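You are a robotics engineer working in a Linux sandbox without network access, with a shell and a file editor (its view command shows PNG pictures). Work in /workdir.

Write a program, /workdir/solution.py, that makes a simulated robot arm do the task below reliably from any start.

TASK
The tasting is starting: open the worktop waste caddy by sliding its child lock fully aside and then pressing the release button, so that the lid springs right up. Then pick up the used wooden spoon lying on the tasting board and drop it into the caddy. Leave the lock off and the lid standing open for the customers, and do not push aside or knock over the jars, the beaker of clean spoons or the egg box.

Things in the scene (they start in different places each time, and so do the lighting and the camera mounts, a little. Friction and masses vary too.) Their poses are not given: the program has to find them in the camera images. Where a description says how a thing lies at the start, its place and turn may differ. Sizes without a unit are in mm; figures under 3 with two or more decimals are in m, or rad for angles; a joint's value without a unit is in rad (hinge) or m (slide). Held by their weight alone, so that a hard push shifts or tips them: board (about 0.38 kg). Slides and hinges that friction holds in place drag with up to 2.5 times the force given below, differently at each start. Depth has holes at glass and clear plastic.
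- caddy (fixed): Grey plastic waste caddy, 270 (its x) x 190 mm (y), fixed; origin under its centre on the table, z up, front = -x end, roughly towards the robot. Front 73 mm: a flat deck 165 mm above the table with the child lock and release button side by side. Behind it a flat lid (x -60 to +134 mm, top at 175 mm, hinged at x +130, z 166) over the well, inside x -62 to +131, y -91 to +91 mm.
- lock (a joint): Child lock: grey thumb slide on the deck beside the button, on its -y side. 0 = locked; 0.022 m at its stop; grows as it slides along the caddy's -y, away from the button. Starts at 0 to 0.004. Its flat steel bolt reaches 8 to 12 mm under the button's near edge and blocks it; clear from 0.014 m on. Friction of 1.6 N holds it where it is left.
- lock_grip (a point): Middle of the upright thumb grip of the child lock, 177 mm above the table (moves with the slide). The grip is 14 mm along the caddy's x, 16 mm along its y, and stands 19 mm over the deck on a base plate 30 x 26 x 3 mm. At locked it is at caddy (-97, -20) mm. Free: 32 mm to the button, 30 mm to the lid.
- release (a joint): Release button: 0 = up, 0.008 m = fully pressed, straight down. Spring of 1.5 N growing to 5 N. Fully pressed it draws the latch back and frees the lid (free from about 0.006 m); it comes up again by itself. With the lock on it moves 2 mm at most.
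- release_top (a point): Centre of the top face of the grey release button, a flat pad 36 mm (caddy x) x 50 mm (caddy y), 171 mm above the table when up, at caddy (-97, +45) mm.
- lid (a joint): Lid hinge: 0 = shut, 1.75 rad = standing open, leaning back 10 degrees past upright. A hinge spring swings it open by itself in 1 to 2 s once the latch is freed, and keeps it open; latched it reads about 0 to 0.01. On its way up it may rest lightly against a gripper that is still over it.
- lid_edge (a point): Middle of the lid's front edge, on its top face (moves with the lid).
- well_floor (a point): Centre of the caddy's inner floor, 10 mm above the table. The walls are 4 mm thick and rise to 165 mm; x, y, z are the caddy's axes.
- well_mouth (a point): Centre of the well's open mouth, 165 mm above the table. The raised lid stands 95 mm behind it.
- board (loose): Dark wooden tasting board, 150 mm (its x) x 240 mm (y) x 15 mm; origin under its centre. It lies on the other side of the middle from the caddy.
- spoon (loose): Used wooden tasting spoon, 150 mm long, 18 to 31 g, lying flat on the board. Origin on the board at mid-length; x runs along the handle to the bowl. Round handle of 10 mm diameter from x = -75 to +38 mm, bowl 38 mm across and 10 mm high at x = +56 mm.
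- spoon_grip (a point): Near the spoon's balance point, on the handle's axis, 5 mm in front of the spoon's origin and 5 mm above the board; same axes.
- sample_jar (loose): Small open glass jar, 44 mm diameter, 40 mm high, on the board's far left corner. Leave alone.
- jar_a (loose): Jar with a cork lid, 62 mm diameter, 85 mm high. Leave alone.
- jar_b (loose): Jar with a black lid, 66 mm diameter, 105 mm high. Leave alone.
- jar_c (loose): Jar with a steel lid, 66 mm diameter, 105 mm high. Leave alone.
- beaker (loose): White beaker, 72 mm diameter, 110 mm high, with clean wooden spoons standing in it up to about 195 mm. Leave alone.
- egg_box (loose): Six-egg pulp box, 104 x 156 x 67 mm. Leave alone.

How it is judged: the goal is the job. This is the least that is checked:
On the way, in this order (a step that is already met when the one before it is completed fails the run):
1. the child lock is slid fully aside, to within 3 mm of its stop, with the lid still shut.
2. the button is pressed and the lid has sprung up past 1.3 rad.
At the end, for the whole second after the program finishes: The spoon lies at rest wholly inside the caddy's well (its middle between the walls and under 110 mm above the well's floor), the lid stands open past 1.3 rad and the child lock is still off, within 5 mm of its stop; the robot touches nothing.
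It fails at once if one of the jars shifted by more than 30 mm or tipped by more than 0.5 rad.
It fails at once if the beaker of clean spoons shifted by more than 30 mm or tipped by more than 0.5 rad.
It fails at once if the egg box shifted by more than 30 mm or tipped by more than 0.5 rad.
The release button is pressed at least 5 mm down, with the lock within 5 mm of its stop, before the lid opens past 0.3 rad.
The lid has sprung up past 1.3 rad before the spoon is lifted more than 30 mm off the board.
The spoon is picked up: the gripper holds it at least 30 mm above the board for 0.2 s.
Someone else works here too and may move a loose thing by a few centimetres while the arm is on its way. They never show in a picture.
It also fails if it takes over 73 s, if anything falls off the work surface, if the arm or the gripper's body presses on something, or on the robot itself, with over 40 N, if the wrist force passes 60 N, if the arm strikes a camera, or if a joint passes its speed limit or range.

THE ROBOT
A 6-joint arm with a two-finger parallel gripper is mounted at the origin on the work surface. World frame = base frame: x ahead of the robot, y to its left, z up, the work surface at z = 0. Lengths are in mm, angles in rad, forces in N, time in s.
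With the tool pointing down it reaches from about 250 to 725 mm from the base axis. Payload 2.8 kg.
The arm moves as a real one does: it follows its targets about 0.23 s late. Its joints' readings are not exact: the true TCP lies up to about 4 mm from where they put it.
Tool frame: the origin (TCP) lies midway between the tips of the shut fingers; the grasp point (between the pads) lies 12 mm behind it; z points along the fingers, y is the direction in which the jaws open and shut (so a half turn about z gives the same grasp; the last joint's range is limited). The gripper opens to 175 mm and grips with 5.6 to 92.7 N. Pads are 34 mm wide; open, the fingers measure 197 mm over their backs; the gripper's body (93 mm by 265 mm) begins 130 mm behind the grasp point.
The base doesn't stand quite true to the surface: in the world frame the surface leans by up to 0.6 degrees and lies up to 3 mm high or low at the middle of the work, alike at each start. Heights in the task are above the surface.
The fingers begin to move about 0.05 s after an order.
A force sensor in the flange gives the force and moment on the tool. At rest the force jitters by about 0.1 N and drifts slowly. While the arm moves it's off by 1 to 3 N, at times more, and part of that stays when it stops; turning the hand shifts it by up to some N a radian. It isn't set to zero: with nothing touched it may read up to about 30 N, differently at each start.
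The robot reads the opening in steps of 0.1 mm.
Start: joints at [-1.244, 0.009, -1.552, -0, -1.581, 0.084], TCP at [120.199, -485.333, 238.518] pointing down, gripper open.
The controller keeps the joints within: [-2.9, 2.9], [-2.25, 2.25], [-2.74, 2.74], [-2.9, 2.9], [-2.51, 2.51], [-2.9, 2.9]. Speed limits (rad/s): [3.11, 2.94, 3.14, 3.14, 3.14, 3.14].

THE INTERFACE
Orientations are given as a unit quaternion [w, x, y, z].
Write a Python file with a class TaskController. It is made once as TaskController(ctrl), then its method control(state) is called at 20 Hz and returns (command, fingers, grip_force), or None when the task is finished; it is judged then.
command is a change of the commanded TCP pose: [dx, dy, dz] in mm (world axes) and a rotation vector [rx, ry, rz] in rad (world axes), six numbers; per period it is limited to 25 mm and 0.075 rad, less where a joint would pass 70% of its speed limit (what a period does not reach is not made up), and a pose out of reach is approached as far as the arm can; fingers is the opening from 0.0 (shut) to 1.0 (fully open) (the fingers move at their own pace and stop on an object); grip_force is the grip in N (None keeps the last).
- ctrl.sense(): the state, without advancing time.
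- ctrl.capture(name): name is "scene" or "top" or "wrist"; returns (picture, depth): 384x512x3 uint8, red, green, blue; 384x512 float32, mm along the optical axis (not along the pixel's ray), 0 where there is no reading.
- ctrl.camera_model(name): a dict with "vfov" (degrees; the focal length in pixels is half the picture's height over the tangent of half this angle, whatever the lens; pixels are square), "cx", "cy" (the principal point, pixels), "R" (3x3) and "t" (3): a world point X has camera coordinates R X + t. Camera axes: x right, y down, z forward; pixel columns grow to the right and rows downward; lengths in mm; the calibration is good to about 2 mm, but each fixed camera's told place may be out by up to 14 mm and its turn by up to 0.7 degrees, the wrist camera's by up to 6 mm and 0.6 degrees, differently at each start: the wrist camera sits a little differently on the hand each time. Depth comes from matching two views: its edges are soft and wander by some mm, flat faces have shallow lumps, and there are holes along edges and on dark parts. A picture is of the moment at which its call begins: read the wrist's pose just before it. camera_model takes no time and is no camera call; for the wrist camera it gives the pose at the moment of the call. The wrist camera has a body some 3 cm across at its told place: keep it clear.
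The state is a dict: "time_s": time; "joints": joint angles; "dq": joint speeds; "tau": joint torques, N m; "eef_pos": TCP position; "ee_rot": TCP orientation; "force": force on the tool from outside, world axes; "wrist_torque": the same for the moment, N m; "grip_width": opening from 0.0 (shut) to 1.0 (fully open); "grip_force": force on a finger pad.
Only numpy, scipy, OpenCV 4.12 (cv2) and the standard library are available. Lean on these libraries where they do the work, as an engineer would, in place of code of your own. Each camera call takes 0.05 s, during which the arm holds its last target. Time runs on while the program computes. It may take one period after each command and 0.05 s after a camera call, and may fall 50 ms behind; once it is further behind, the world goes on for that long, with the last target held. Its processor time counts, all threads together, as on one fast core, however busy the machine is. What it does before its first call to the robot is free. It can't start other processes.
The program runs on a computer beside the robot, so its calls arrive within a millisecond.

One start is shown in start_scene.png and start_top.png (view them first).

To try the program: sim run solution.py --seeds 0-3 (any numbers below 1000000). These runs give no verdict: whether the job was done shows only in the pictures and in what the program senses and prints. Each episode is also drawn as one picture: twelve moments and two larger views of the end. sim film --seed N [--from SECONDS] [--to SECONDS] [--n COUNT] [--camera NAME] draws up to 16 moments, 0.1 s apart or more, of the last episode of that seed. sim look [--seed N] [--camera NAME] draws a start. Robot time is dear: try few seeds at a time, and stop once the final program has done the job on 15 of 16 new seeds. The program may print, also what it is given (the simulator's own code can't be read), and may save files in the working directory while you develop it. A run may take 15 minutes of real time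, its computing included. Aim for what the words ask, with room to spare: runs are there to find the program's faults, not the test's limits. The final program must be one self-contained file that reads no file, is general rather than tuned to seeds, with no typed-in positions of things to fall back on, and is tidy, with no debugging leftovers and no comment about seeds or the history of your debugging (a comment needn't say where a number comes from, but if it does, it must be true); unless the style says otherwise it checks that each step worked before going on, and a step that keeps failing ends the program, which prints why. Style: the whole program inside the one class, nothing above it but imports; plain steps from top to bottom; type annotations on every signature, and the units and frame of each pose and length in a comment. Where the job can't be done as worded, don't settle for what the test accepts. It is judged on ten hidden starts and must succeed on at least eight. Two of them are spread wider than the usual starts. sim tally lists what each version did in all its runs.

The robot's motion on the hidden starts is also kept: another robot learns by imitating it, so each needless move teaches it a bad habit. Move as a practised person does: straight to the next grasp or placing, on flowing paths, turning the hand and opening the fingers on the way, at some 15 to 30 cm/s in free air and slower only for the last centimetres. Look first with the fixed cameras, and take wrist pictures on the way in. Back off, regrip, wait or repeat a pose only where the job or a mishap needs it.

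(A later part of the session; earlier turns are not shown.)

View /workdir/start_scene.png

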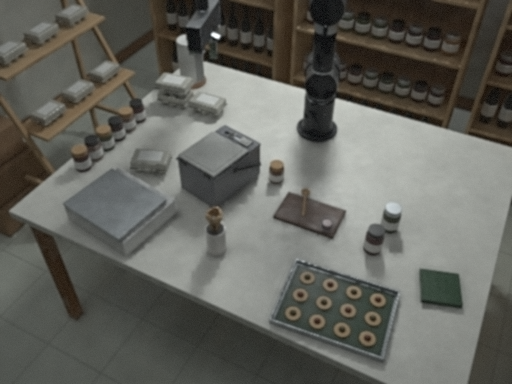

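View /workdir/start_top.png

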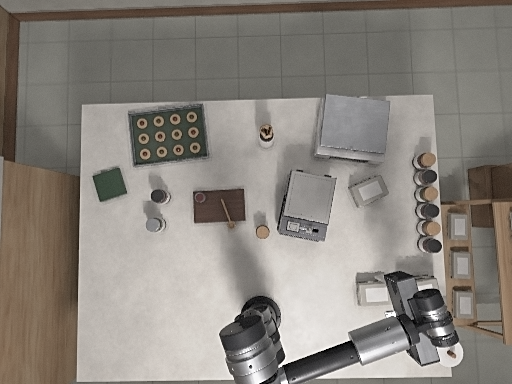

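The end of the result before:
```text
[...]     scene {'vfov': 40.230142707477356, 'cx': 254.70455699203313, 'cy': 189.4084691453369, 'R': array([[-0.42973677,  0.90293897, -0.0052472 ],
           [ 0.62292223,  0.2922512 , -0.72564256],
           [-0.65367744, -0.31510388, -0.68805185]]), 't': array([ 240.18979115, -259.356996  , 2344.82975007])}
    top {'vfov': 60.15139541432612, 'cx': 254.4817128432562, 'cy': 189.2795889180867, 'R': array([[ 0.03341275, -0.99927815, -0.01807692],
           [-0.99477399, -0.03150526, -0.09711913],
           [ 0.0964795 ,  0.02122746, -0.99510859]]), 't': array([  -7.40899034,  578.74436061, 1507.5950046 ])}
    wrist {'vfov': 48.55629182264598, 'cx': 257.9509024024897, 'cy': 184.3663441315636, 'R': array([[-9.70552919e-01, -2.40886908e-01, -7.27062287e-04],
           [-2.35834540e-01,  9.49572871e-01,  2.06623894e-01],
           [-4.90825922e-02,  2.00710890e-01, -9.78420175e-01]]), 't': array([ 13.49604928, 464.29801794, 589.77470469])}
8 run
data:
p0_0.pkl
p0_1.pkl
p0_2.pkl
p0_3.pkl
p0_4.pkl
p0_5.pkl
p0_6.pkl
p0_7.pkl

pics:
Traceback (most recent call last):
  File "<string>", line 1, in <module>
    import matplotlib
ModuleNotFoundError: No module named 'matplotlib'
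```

```bash
cd /workdir; cat > lib.py <<'E'
import numpy as np, pickle, cv2
def cloud(m,dp):
    f=192/np.tan(np.radians(m['vfov'])/2)
    v,u=np.mgrid[:384,:512]
    P=np.stack([(u-m['cx'])/f*dp,(v-m['cy'])/f*dp,dp],-1)
    return (P-m['t'])@m['R']
def hm(z,lo,hi,valid):
    c=cv2.applyColorMap(np.clip((z-lo)/(hi-lo)*255,0,255).astype(np.uint8),cv2.COLORMAP_TURBO); c[~valid]=0; return c
E
cat > v.py <<'E'
from lib import *
T=[];H=[]
for k in range(8):
    d=pickle.load(open(f'data/p0_{k}.pkl','rb'))
    m,im,dp=d['top']; P=cloud(m,dp)
    T.append(cv2.resize(im[90:290,110:410,::-1],None,fx=1.6,fy=1.6,interpolation=cv2.INTER_CUBIC))
    H.append(cv2.resize(hm(P[...,2],-20,200,dp>0)[90:290,110:410],None,fx=1.6,fy=1.6,interpolation=cv2.INTER_NEAREST))
cv2.imwrite('a.png',np.vstack([np.hstack(T[:4]),np.hstack(H[:4]),np.hstack(T[4:]),np.hstack(H[4:])]))
d=pickle.load(open(f'data/p0_2.pkl','rb'))
r=[]
for n in ['scene','top','wrist']:
    m,im,dp=d[n]; P=cloud(m,dp); r.append(np.vstack([im[...,::-1],hm(P[...,2],-20,300,dp>0)]))
cv2.imwrite('b.png',np.hstack(r))
E
python3 v.py
```

View /workdir/a.png

View /workdir/b.png

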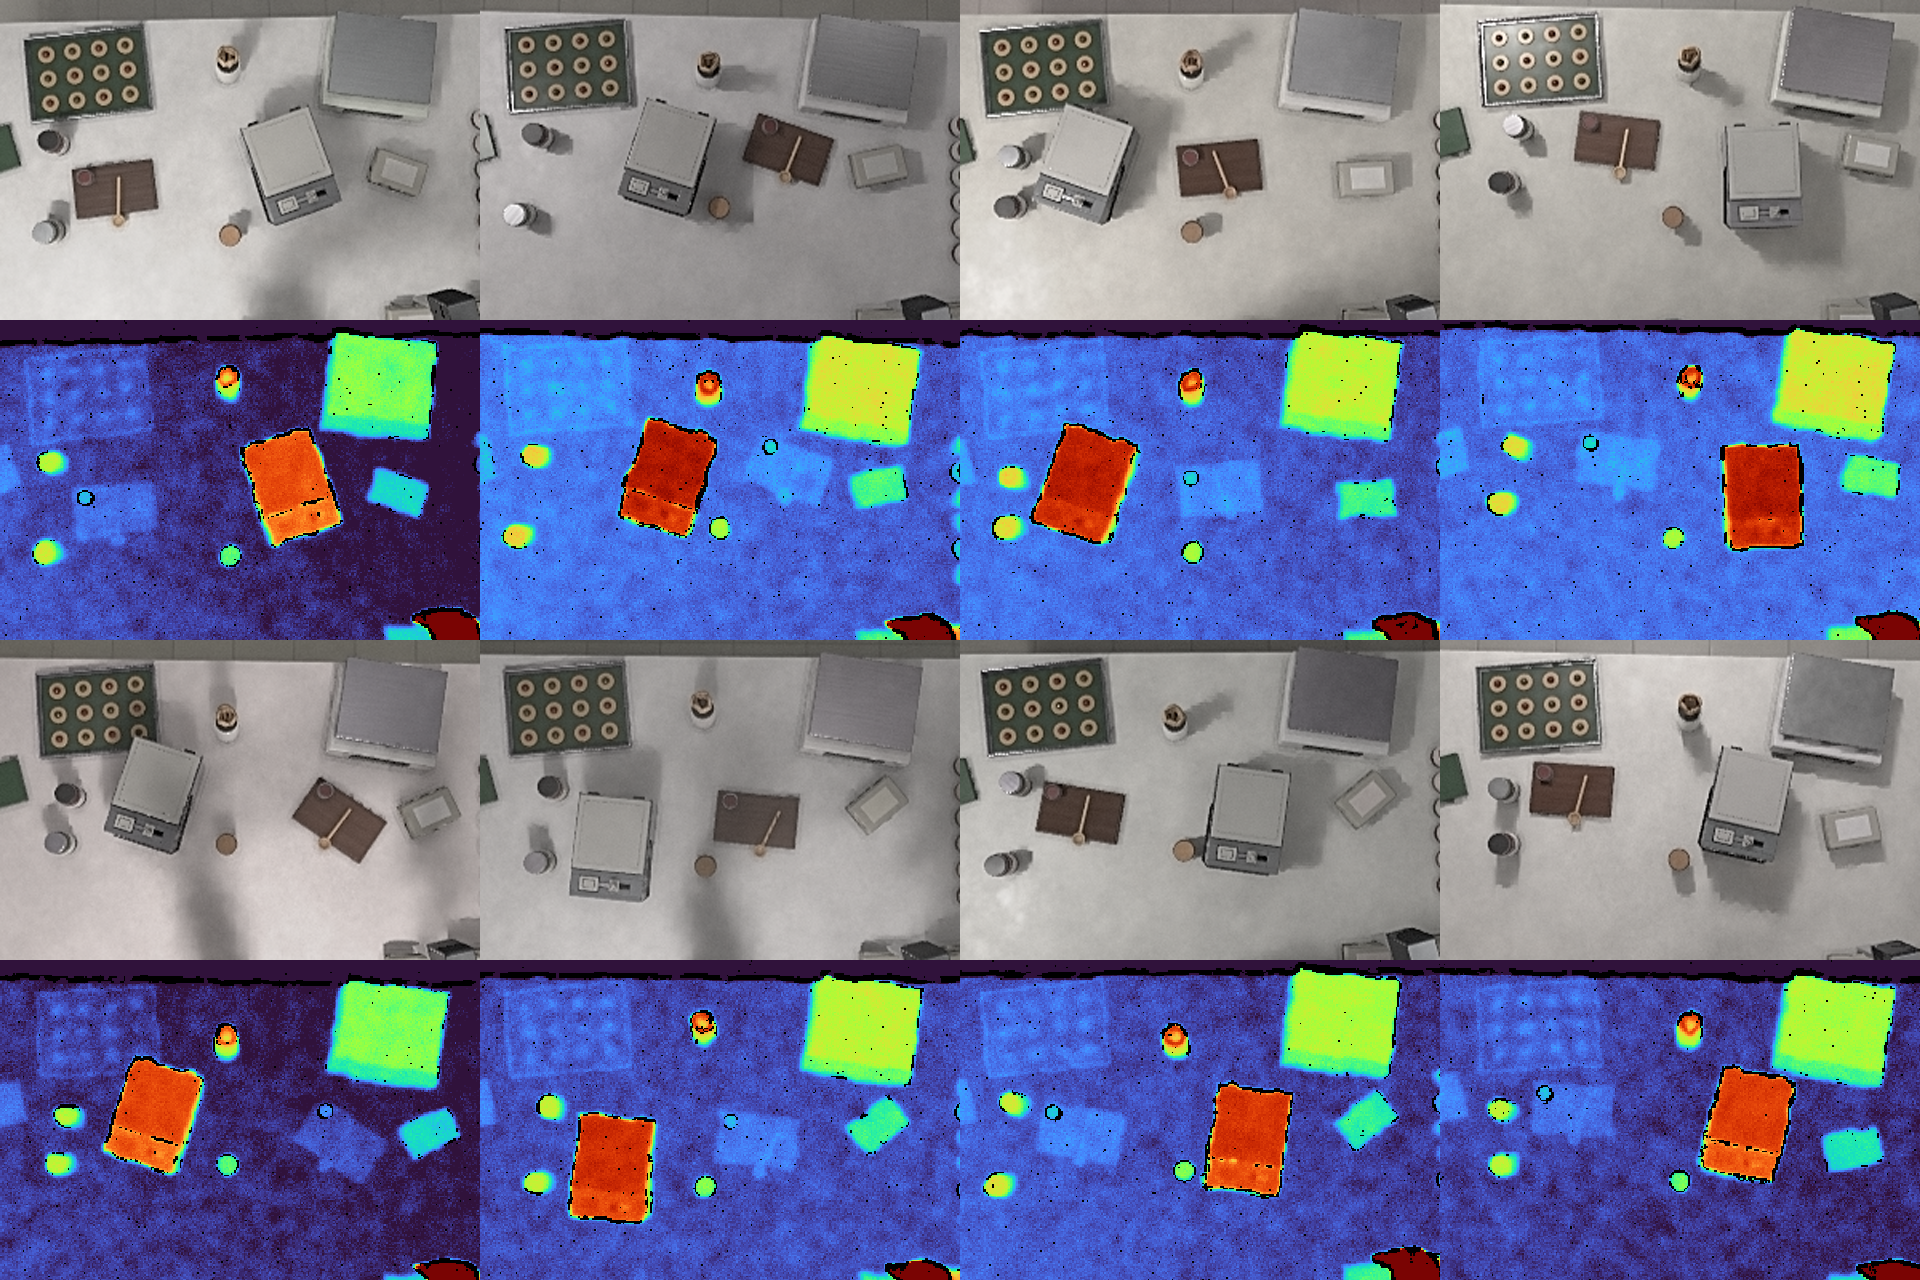

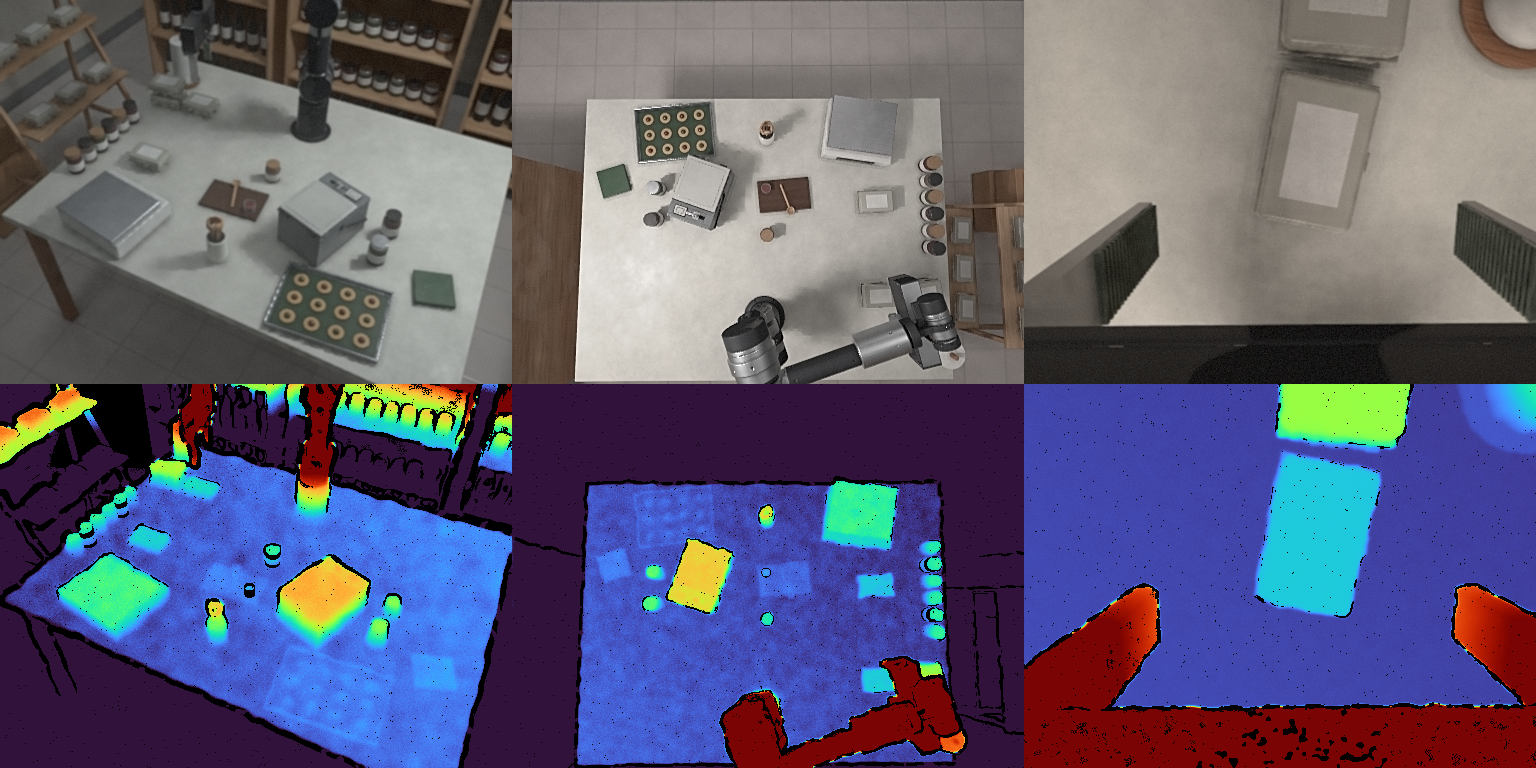

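```bash
cd /workdir; cat > probe1.py <<'E'
import numpy as np, pickle, time, os, cv2
from scipy.spatial.transform import Rotation as Rot
def cloud(m,dp):
    f=192/np.tan(np.radians(m['vfov'])/2)
    v,u=np.mgrid[:384,:512]
    P=np.stack([(u-m['cx'])/f*dp,(v-m['cy'])/f*dp,dp],-1)
    return (P-m['t'])@m['R']
class TaskController:
    def __init__(self, ctrl):
        self.c=ctrl; self.g=self.run(); self.log=[]; self.pics=[]; self.f=1.0
    def control(self, s):
        self.s=s
        r=next(self.g,None)
        self.log.append((s,self.p.copy(),self.yaw,self.f))
        if r is None:
            pickle.dump((self.log,self.pics),open(f'data/p1_{self.tag}.pkl','wb'))
        return r
    def pic(self,n='wrist'):
        s=self.c.sense(); m=self.c.camera_model(n); im,dp=self.c.capture(n); self.pics.append((n,s,m,im,dp)); return m,im,dp
    def move(self,p,yaw,v=220,pics=()):
        p0=self.p.copy(); y0=self.yaw; n=int(max(np.linalg.norm(p-p0)/v,abs(yaw-y0)/0.8)*1.5/0.05)+2
        for i in range(1,n+1):
            u=i/n; u=u*u*(3-2*u); q=p0+(p-p0)*u; y=y0+(yaw-y0)*u
            d=np.r_[q-self.p,0,0,y-self.yaw]; self.p=q; self.yaw=y
            if n-i in pics: self.pic()
            yield d,self.f,20
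    def wait(self,n):
        for i in range(n): yield np.zeros(6),self.f,20
    def run(self):
        self.p=self.s['eef_pos'].copy(); R=Rot.from_quat(self.s['ee_rot'],scalar_first=True).as_matrix(); self.yaw=np.arctan2(R[1,0],R[0,0])
        m,im,dp=self.pic('top'); self.pic()
        P=cloud(m,dp); ok=(dp>0)&(P[...,0]>200)&(P[...,0]<850)&(abs(P[...,1])<550)
        z0=np.median(P[ok][:,2]); h=P[...,2]-z0
        n,l,st,_=cv2.connectedComponentsWithStats(cv2.morphologyEx((ok&(h>150)&(h<200)).astype(np.uint8),cv2.MORPH_CLOSE,np.ones((3,3))))
        k=1+st[1:,4].argmax(); c,wh,a=cv2.minAreaRect(P[(l==k)&(h>150)&ok][:,:2].astype(np.float32))
        a=np.radians(a)+(np.pi/2 if wh[1]>wh[0] else 0); a=(a+np.pi/2)%np.pi-np.pi/2
        print(c,wh,a); self.tag=f'{int(c[0])}_{int(c[1])}'
        ex=np.array([np.cos(a),np.sin(a),0]); C=np.r_[c,0]; Z=np.array([0,0,1.])
        f=im.astype(float); bm=ok&(h>3)&(h<35)&(f[...,0]>1.12*f[...,1])&(f.sum(-1)<300)
        n,l,st,_=cv2.connectedComponentsWithStats(bm.astype(np.uint8)); k=1+st[1:,4].argmax(); B=P[l==k].mean(0);B[2]=0; print(B)
        yield from self.move(C-ex*130+Z*300,a,pics=(20,12,6))
        yield from self.wait(12); self.pic()
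        self.f=0.0
        yield from self.wait(40); self.pic()
        yield from self.move(C-ex*125+Z*240,a); yield from self.wait(12); self.pic()
        yield from self.move(C-ex*97+Z*215,a); yield from self.wait(12); self.pic()
        self.f=0.3
        yield from self.move(C-ex*97+Z*260,a)
        yield from self.move(B+Z*260,0,pics=(10,)); yield from self.wait(12); self.pic()
        yield from self.move(B+Z*170,0); yield from self.wait(12); self.pic(); self.pic('scene')
E
sim run probe1.py --seeds 0-2; ls data pics
```

```text
seed 0: ran (17.7 s)
  peaks (forces smoothed over 0.04 s; joint_speed as a share of its limit): {'wrist_N': 1.76, 'joint_speed': 0.24}
  printed:
    (568.6867065429688, 270.10247802734375) (195.02194213867188, 274.324462890625) -0.3417482826716549
    [557.44527318 -93.26090349   0.        ]
seed 1: ran (15.75 s)
  peaks (forces smoothed over 0.04 s; joint_speed as a share of its limit): {'wrist_N': 1.69, 'joint_speed': 0.18}
  printed:
    (544.5543212890625, -144.73841857910156) (268.77593994140625, 195.44883728027344) 0.3052538211213225
    [490.02793995 358.30949538   0.        ]
seed 2: ran (16.75 s)
  peaks (forces smoothed over 0.04 s; joint_speed as a share of its limit): {'wrist_N': 1.77, 'joint_speed': 0.21}
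  printed:
    (587.3695678710938, 113.50718688964844) (192.86241149902344, 271.9274597167969) -0.3075860511564459
    [ 620.8878532  -235.16228271    0.        ]
seed 0 drawn, picture: /workdir/pics/film_11_0.png
seed 1 drawn, picture: /workdir/pics/film_11_1.png
seed 2 drawn, picture: /workdir/pics/film_11_2.png
3 run
data:
p0_0.pkl
p0_1.pkl
p0_2.pkl
p0_3.pkl
p0_4.pkl
p0_5.pkl
p0_6.pkl
p0_7.pkl
p1_544_-144.pkl
p1_568_270.pkl
p1_587_113.pkl

pics:
film_11_0.png
film_11_1.png
film_11_2.png
```

```bash
cd /workdir; cat > v.py <<'E'
from lib import *
log,pics=pickle.load(open('data/p1_587_113.pkl','rb'))
W=[p for p in pics if p[0]=='wrist'][1:]
T=[p[3][...,::-1] for p in W]
H=[hm(cloud(p[2],p[4])[...,2],*( (150,200) if i<7 else (-5,45)),p[4]>0) for i,p in enumerate(W)]
print(len(W))
cv2.imwrite('a.png',np.vstack([np.hstack(T[:4]),np.hstack(H[:4])]))
cv2.imwrite('b.png',np.vstack([np.hstack(T[4:7]),np.hstack(H[4:7])]))
cv2.imwrite('c.png',np.vstack([np.hstack(T[7:]),np.hstack(H[7:])]))
for s,p,y,f in log[::3]: print(round(s['time_s'],2),s['eef_pos'].round(1),p.round(1),f,round(s['grip_width']*175,1),s['force'].round(1))
E
python3 v.py
```

View /workdir/a.png

View /workdir/b.png

View /workdir/c.png

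View /workdir/pics/film_11_2.png

```text
10
0.0 [ 120.1 -485.   237.9] [ 120.2 -484.8  237.9] 1.0 174.9 [ -0.4  -4.2 -16.4]
0.25 [ 120.1 -485.   237.9] [ 121.7 -482.1  238.2] 1.0 174.9 [ -0.5  -4.4 -16.4]
0.4 [ 120.2 -484.7  238. ] [ 124.9 -476.2  238.8] 1.0 174.9 [ -0.6  -4.7 -16.4]
0.55 [ 122.3 -481.2  238.5] [ 129.6 -467.5  239.6] 1.0 174.9 [ -0.6  -4.7 -16. ]
0.7 [ 126.4 -474.6  239.5] [ 135.7 -456.   240.7] 1.0 174.9 [ -0.   -4.2 -16.4]
0.85 [ 131.6 -464.7  240.6] [ 143.3 -442.   242.1] 1.0 174.9 [ -0.6  -5.  -16.4]
1.0 [ 138.2 -452.5  241.8] [ 152.  -425.8  243.7] 1.0 174.9 [ -0.9  -4.2 -15.8]
1.15 [ 146.  -437.9  243.3] [ 161.9 -407.4  245.5] 1.0 174.9 [ -0.9  -5.3 -15.5]
1.3 [ 155.1 -421.2  245. ] [ 172.8 -387.1  247.4] 1.0 174.9 [ -0.6  -5.2 -16.8]
1.45 [ 165.3 -402.4  246.8] [ 184.7 -365.1  249.6] 1.0 174.9 [ -0.6  -4.4 -17.2]
1.6 [ 176.5 -381.7  248.9] [ 197.3 -341.6  251.9] 1.0 174.9 [ -0.3  -3.7 -16.8]
1.75 [ 188.5 -359.5  251.1] [ 210.7 -316.8  254.3] 1.0 174.9 [ -0.4  -4.9 -16.9]
1.9 [ 201.3 -335.8  253.4] [ 224.6 -290.9  256.8] 1.0 174.9 [ -0.8  -4.2 -15.3]
2.05 [ 214.8 -310.8  255.8] [ 239.  -264.1  259.4] 1.0 174.9 [ -0.   -4.6 -16.4]
2.2 [ 228.9 -284.8  258.4] [ 253.8 -236.6  262.1] 1.0 174.9 [ -0.7  -3.2 -17. ]
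2.35 [ 243.4 -257.9  261. ] [ 268.9 -208.6  264.8] 1.0 174.9 [ -0.2  -3.1 -16.5]
2.5 [ 258.3 -230.4  263.7] [ 284.2 -180.3  267.6] 1.0 174.9 [ -0.5  -3.7 -16.6]
2.65 [ 273.3 -202.5  266.4] [ 299.5 -151.9  270.3] 1.0 174.9 [ -0.2  -3.1 -17.1]
2.8 [ 288.3 -174.1  268.8] [ 314.7 -123.5  273.1] 1.0 174.9 [ -0.9  -3.3 -17.3]
2.95 [ 302.3 -145.5  270.4] [329.8 -95.5 275.8] 1.0 174.9 [ -0.7  -3.8 -16.5]
3.1 [ 317.5 -117.5  274.2] [344.6 -68.  278.5] 1.0 174.9 [ -0.2  -2.6 -16.9]
3.25 [332.2 -89.7 276.9] [359.  -41.2 281.1] 1.0 174.9 [ -0.7  -3.3 -16.3]
3.4 [346.  -62.5 279.6] [372.9 -15.3 283.6] 1.0 174.9 [ -0.4  -2.9 -16.4]
3.55 [358.9 -36.1 282.3] [386.3   9.5 286. ] 1.0 174.9 [ -0.   -2.5 -16.4]
3.7 [372.5 -10.7 284.9] [398.9  33.  288.3] 1.0 174.9 [ -0.5  -3.2 -16. ]
3.85 [385.6  13.6 287.3] [410.8  55.  290.5] 1.0 174.9 [ -0.8  -2.3 -15.2]
4.0 [397.9  36.6 289.6] [421.7  75.3 292.4] 1.0 174.9 [  0.2  -1.5 -16.4]
4.2 [414.   64.9 292.6] [431.6  93.6 294.2] 1.0 174.9 [ -0.6  -1.2 -15.9]
4.35 [423.8  80.8 293.8] [440.4 109.9 295.8] 1.0 174.9 [ -0.9  -2.3 -16.9]
4.5 [433.3  96.8 295.5] [447.9 123.9 297.2] 1.0 174.9 [ -1.3  -1.1 -15.6]
4.7 [444.  116.3 296.9] [454.  135.3 298.3] 1.0 174.9 [ -0.5  -2.2 -15.9]
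4.85 [449.9 126.7 298.1] [458.8 144.1 299.1] 1.0 174.9 [ -0.3  -1.8 -16.9]
5.05 [457.  139.4 299.3] [461.9 149.9 299.7] 1.0 174.9 [ -1.1  -1.6 -16.5]
5.2 [460.5 145.6 299.9] [463.4 152.7 300. ] 1.0 174.9 [ -0.6  -1.6 -17.1]
5.35 [462.7 150.  300.4] [463.5 152.9 300. ] 1.0 174.9 [ -0.8  -1.6 -16.3]
5.5 [463.4 151.9 300.5] [463.5 152.9 300. ] 1.0 174.9 [ -1.1  -2.  -16.6]
5.65 [463.5 152.3 300.6] [463.5 152.9 300. ] 1.0 174.9 [ -0.8  -1.8 -16.8]
5.8 [463.5 152.4 300.7] [463.5 152.9 300. ] 1.0 174.9 [ -0.7  -2.2 -16.2]
6.0 [463.5 152.5 300.7] [463.5 152.9 300. ] 0.0 174.9 [ -0.7  -1.9 -16.5]
6.15 [463.5 152.6 300.6] [463.5 152.9 300. ] 0.0 147.6 [ -0.8  -1.7 -16.3]
6.3 [463.5 152.5 300.6] [463.5 152.9 300. ] 0.0 110.0 [ -0.5  -2.  -16.6]
6.45 [463.5 152.6 300.6] [463.5 152.9 300. ] 0.0 72.1 [ -0.9  -2.1 -16.1]
6.6 [463.5 152.6 300.6] [463.5 152.9 300. ] 0.0 34.2 [ -1.2  -2.2 -16.5]
6.75 [463.5 152.6 300.6] [463.5 152.9 300. ] 0.0 3.1 [ -0.8  -1.9 -16.3]
6.9 [463.5 152.6 300.6] [463.5 152.9 300. ] 0.0 0.4 [ -0.8  -1.9 -16.4]
7.05 [463.5 152.6 300.6] [463.5 152.9 300. ] 0.0 0.4 [ -0.8  -2.4 -16.3]
7.2 [463.5 152.5 300.6] [463.5 152.9 300. ] 0.0 0.4 [ -0.7  -2.3 -16.1]
7.35 [463.5 152.6 300.6] [463.5 152.9 300. ] 0.0 0.4 [ -0.8  -1.9 -16.2]
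7.5 [463.5 152.6 300.6] [463.5 152.9 300. ] 0.0 0.4 [ -0.9  -2.2 -16.1]
7.65 [463.5 152.6 300.6] [463.5 152.9 300. ] 0.0 0.4 [ -1.   -2.2 -16.3]
7.8 [463.5 152.6 300.6] [463.5 152.9 300. ] 0.0 0.4 [ -0.9  -2.1 -16.2]
7.95 [463.5 152.6 300.6] [463.6 152.8 298.3] 0.0 0.4 [ -0.8  -1.8 -16.1]
8.15 [463.5 152.5 300.6] [465.1 152.3 278.9] 0.0 0.4 [ -0.4  -1.8 -16.3]
8.3 [464.5 152.8 292.5] [467.2 151.7 253. ] 0.0 0.4 [ -0.7  -1.2 -14.6]
8.45 [465.3 153.  270.2] [468.2 151.4 240. ] 0.0 0.4 [  0.3  -2.3 -16.8]
8.6 [466.4 151.9 250.4] [468.2 151.4 240. ] 0.0 0.4 [ -0.1  -1.9 -17.9]
8.75 [467.6 151.2 242.9] [468.2 151.4 240. ] 0.0 0.4 [ -0.4  -1.8 -17.1]
8.9 [468.4 151.1 241.5] [468.2 151.4 240. ] 0.0 0.4 [ -0.2  -1.6 -16.6]
9.05 [468.5 151.  241.1] [468.2 151.4 240. ] 0.0 0.4 [ -0.2  -2.  -16.3]
9.25 [468.5 150.9 240.8] [478.7 148.  230.2] 0.0 0.4 [ -0.5  -1.7 -16.4]
9.4 [472.  149.7 238.5] [493.4 143.3 216.4] 0.0 0.4 [ -1.8  -1.1 -14.6]
9.55 [483.1 145.8 226.2] [494.9 142.9 215. ] 0.0 0.4 [ -0.1  -1.5 -16.8]
9.7 [491.3 142.7 217.1] [494.9 142.9 215. ] 0.0 0.4 [  0.1  -2.1 -16.9]
9.85 [494.  142.4 216. ] [494.9 142.9 215. ] 0.0 0.4 [ -0.8  -1.8 -16.4]
10.0 [494.8 142.6 216.2] [494.9 142.9 215. ] 0.0 0.4 [ -0.9  -1.6 -16.4]
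10.2 [494.9 142.5 215.8] [494.9 142.9 222. ] 0.3 0.4 [ -1.   -1.9 -16.3]
10.35 [496.2 142.9 217.7] [494.9 142.9 245.8] 0.3 27.9 [ -0.5  -1.6 -18.1]
10.5 [495.8 142.7 231.4] [494.9 142.9 260. ] 0.3 51.1 [ -0.9  -1.7 -17.1]
10.65 [496.4 142.9 250.5] [496.  139.7 260. ] 0.3 52.5 [  0.1  -1.4 -15.9]
10.8 [496.1 141.6 258.2] [499.  130.8 260. ] 0.3 52.5 [ -0.8  -1.4 -15.9]
10.95 [497.1 136.2 259.6] [503.6 116.7 260. ] 0.3 52.5 [ -0.6  -1.3 -16.3]
11.1 [500.5 125.9 260.2] [509.8  98.2 260. ] 0.3 52.5 [ -1.5  -0.6 -16.3]
11.25 [505.7 110.8 260.5] [517.2  76.  260. ] 0.3 52.5 [ -1.5  -0.8 -16.8]
11.4 [512.1  91.6 260.6] [525.6  50.8 260. ] 0.3 52.5 [ -0.6  -1.3 -16.1]
11.55 [519.7  68.9 260.6] [534.8  23.3 260. ] 0.3 52.5 [ -0.7  -0.9 -15.9]
11.7 [528.3  43.3 260.7] [544.5  -5.9 260. ] 0.3 52.5 [ -0.9  -0.5 -16.5]
11.85 [537.6  15.6 260.7] [554.5 -36.  260. ] 0.3 52.5 [ -0.3  -1.9 -15.8]
12.0 [547.3 -13.6 260.7] [564.6 -66.4 260. ] 0.3 52.5 [ -0.7  -1.5 -15.8]
12.15 [557.3 -43.6 260.8] [574.6 -96.2 260. ] 0.3 52.5 [ -0.3  -0.3 -16.5]
12.3 [567.3 -73.8 260.8] [ 584.2 -124.9  260. ] 0.3 52.5 [ -0.7  -1.1 -16.1]
12.45 [ 577.  -103.3  260.8] [ 593.1 -151.8  260. ] 0.3 52.5 [ -0.6  -1.1 -16.3]
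12.6 [ 586.3 -131.5  260.7] [ 601.2 -176.1  260. ] 0.3 52.5 [ -1.6  -1.8 -16.9]
12.75 [ 594.9 -157.8  260.7] [ 608.2 -197.1  260. ] 0.3 52.5 [ -0.1  -0.8 -16.1]
12.95 [ 604.5 -187.4  260.2] [ 613.9 -214.2  260. ] 0.3 52.5 [ -0.3  -2.2 -16.4]
13.1 [ 609.7 -202.7  260.6] [ 618.1 -226.7  260. ] 0.3 52.5 [ -0.7  -0.4 -16.1]
13.25 [ 614.9 -217.   260.8] [ 620.4 -233.8  260. ] 0.3 52.5 [ -1.2  -0.2 -15.8]
13.4 [ 618.4 -227.7  260.4] [ 620.9 -235.2  260. ] 0.3 52.5 [ -0.9  -1.5 -16.2]
13.55 [ 620.2 -233.2  260.3] [ 620.9 -235.2  260. ] 0.3 52.5 [ -1.2  -1.1 -16.8]
13.7 [ 620.7 -234.7  260.7] [ 620.9 -235.2  260. ] 0.3 52.5 [ -1.1  -1.  -16.8]
13.85 [ 620.9 -235.   260.9] [ 620.9 -235.2  260. ] 0.3 52.5 [ -1.2  -1.  -16.5]
14.0 [ 620.9 -235.2  260.8] [ 620.9 -235.2  258.7] 0.3 52.5 [ -0.9  -1.  -16.8]
14.2 [ 620.9 -235.4  260.7] [ 620.9 -235.2  242.2] 0.3 52.5 [ -1.   -0.8 -16.8]
14.35 [ 621.1 -235.5  252.7] [ 620.9 -235.2  215. ] 0.3 52.5 [ -1.   -1.4 -15.2]
14.5 [ 620.7 -235.4  232.1] [ 620.9 -235.2  187.8] 0.3 52.5 [ -1.2  -1.6 -15.8]
14.65 [ 620.5 -235.3  207. ] [ 620.9 -235.2  171.3] 0.3 52.5 [ -1.2  -0.7 -15.8]
14.8 [ 619.9 -235.2  184.1] [ 620.9 -235.2  170. ] 0.3 52.5 [ -1.6  -1.2 -17.4]
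14.95 [ 620.2 -235.3  173.7] [ 620.9 -235.2  170. ] 0.3 52.5 [ -1.3  -1.  -16.8]
15.1 [ 621.  -235.5  171.9] [ 620.9 -235.2  170. ] 0.3 52.5 [ -1.7  -0.5 -16. ]
15.25 [ 621.1 -235.5  171.3] [ 620.9 -235.2  170. ] 0.3 52.5 [ -1.3  -0.9 -16.4]
```

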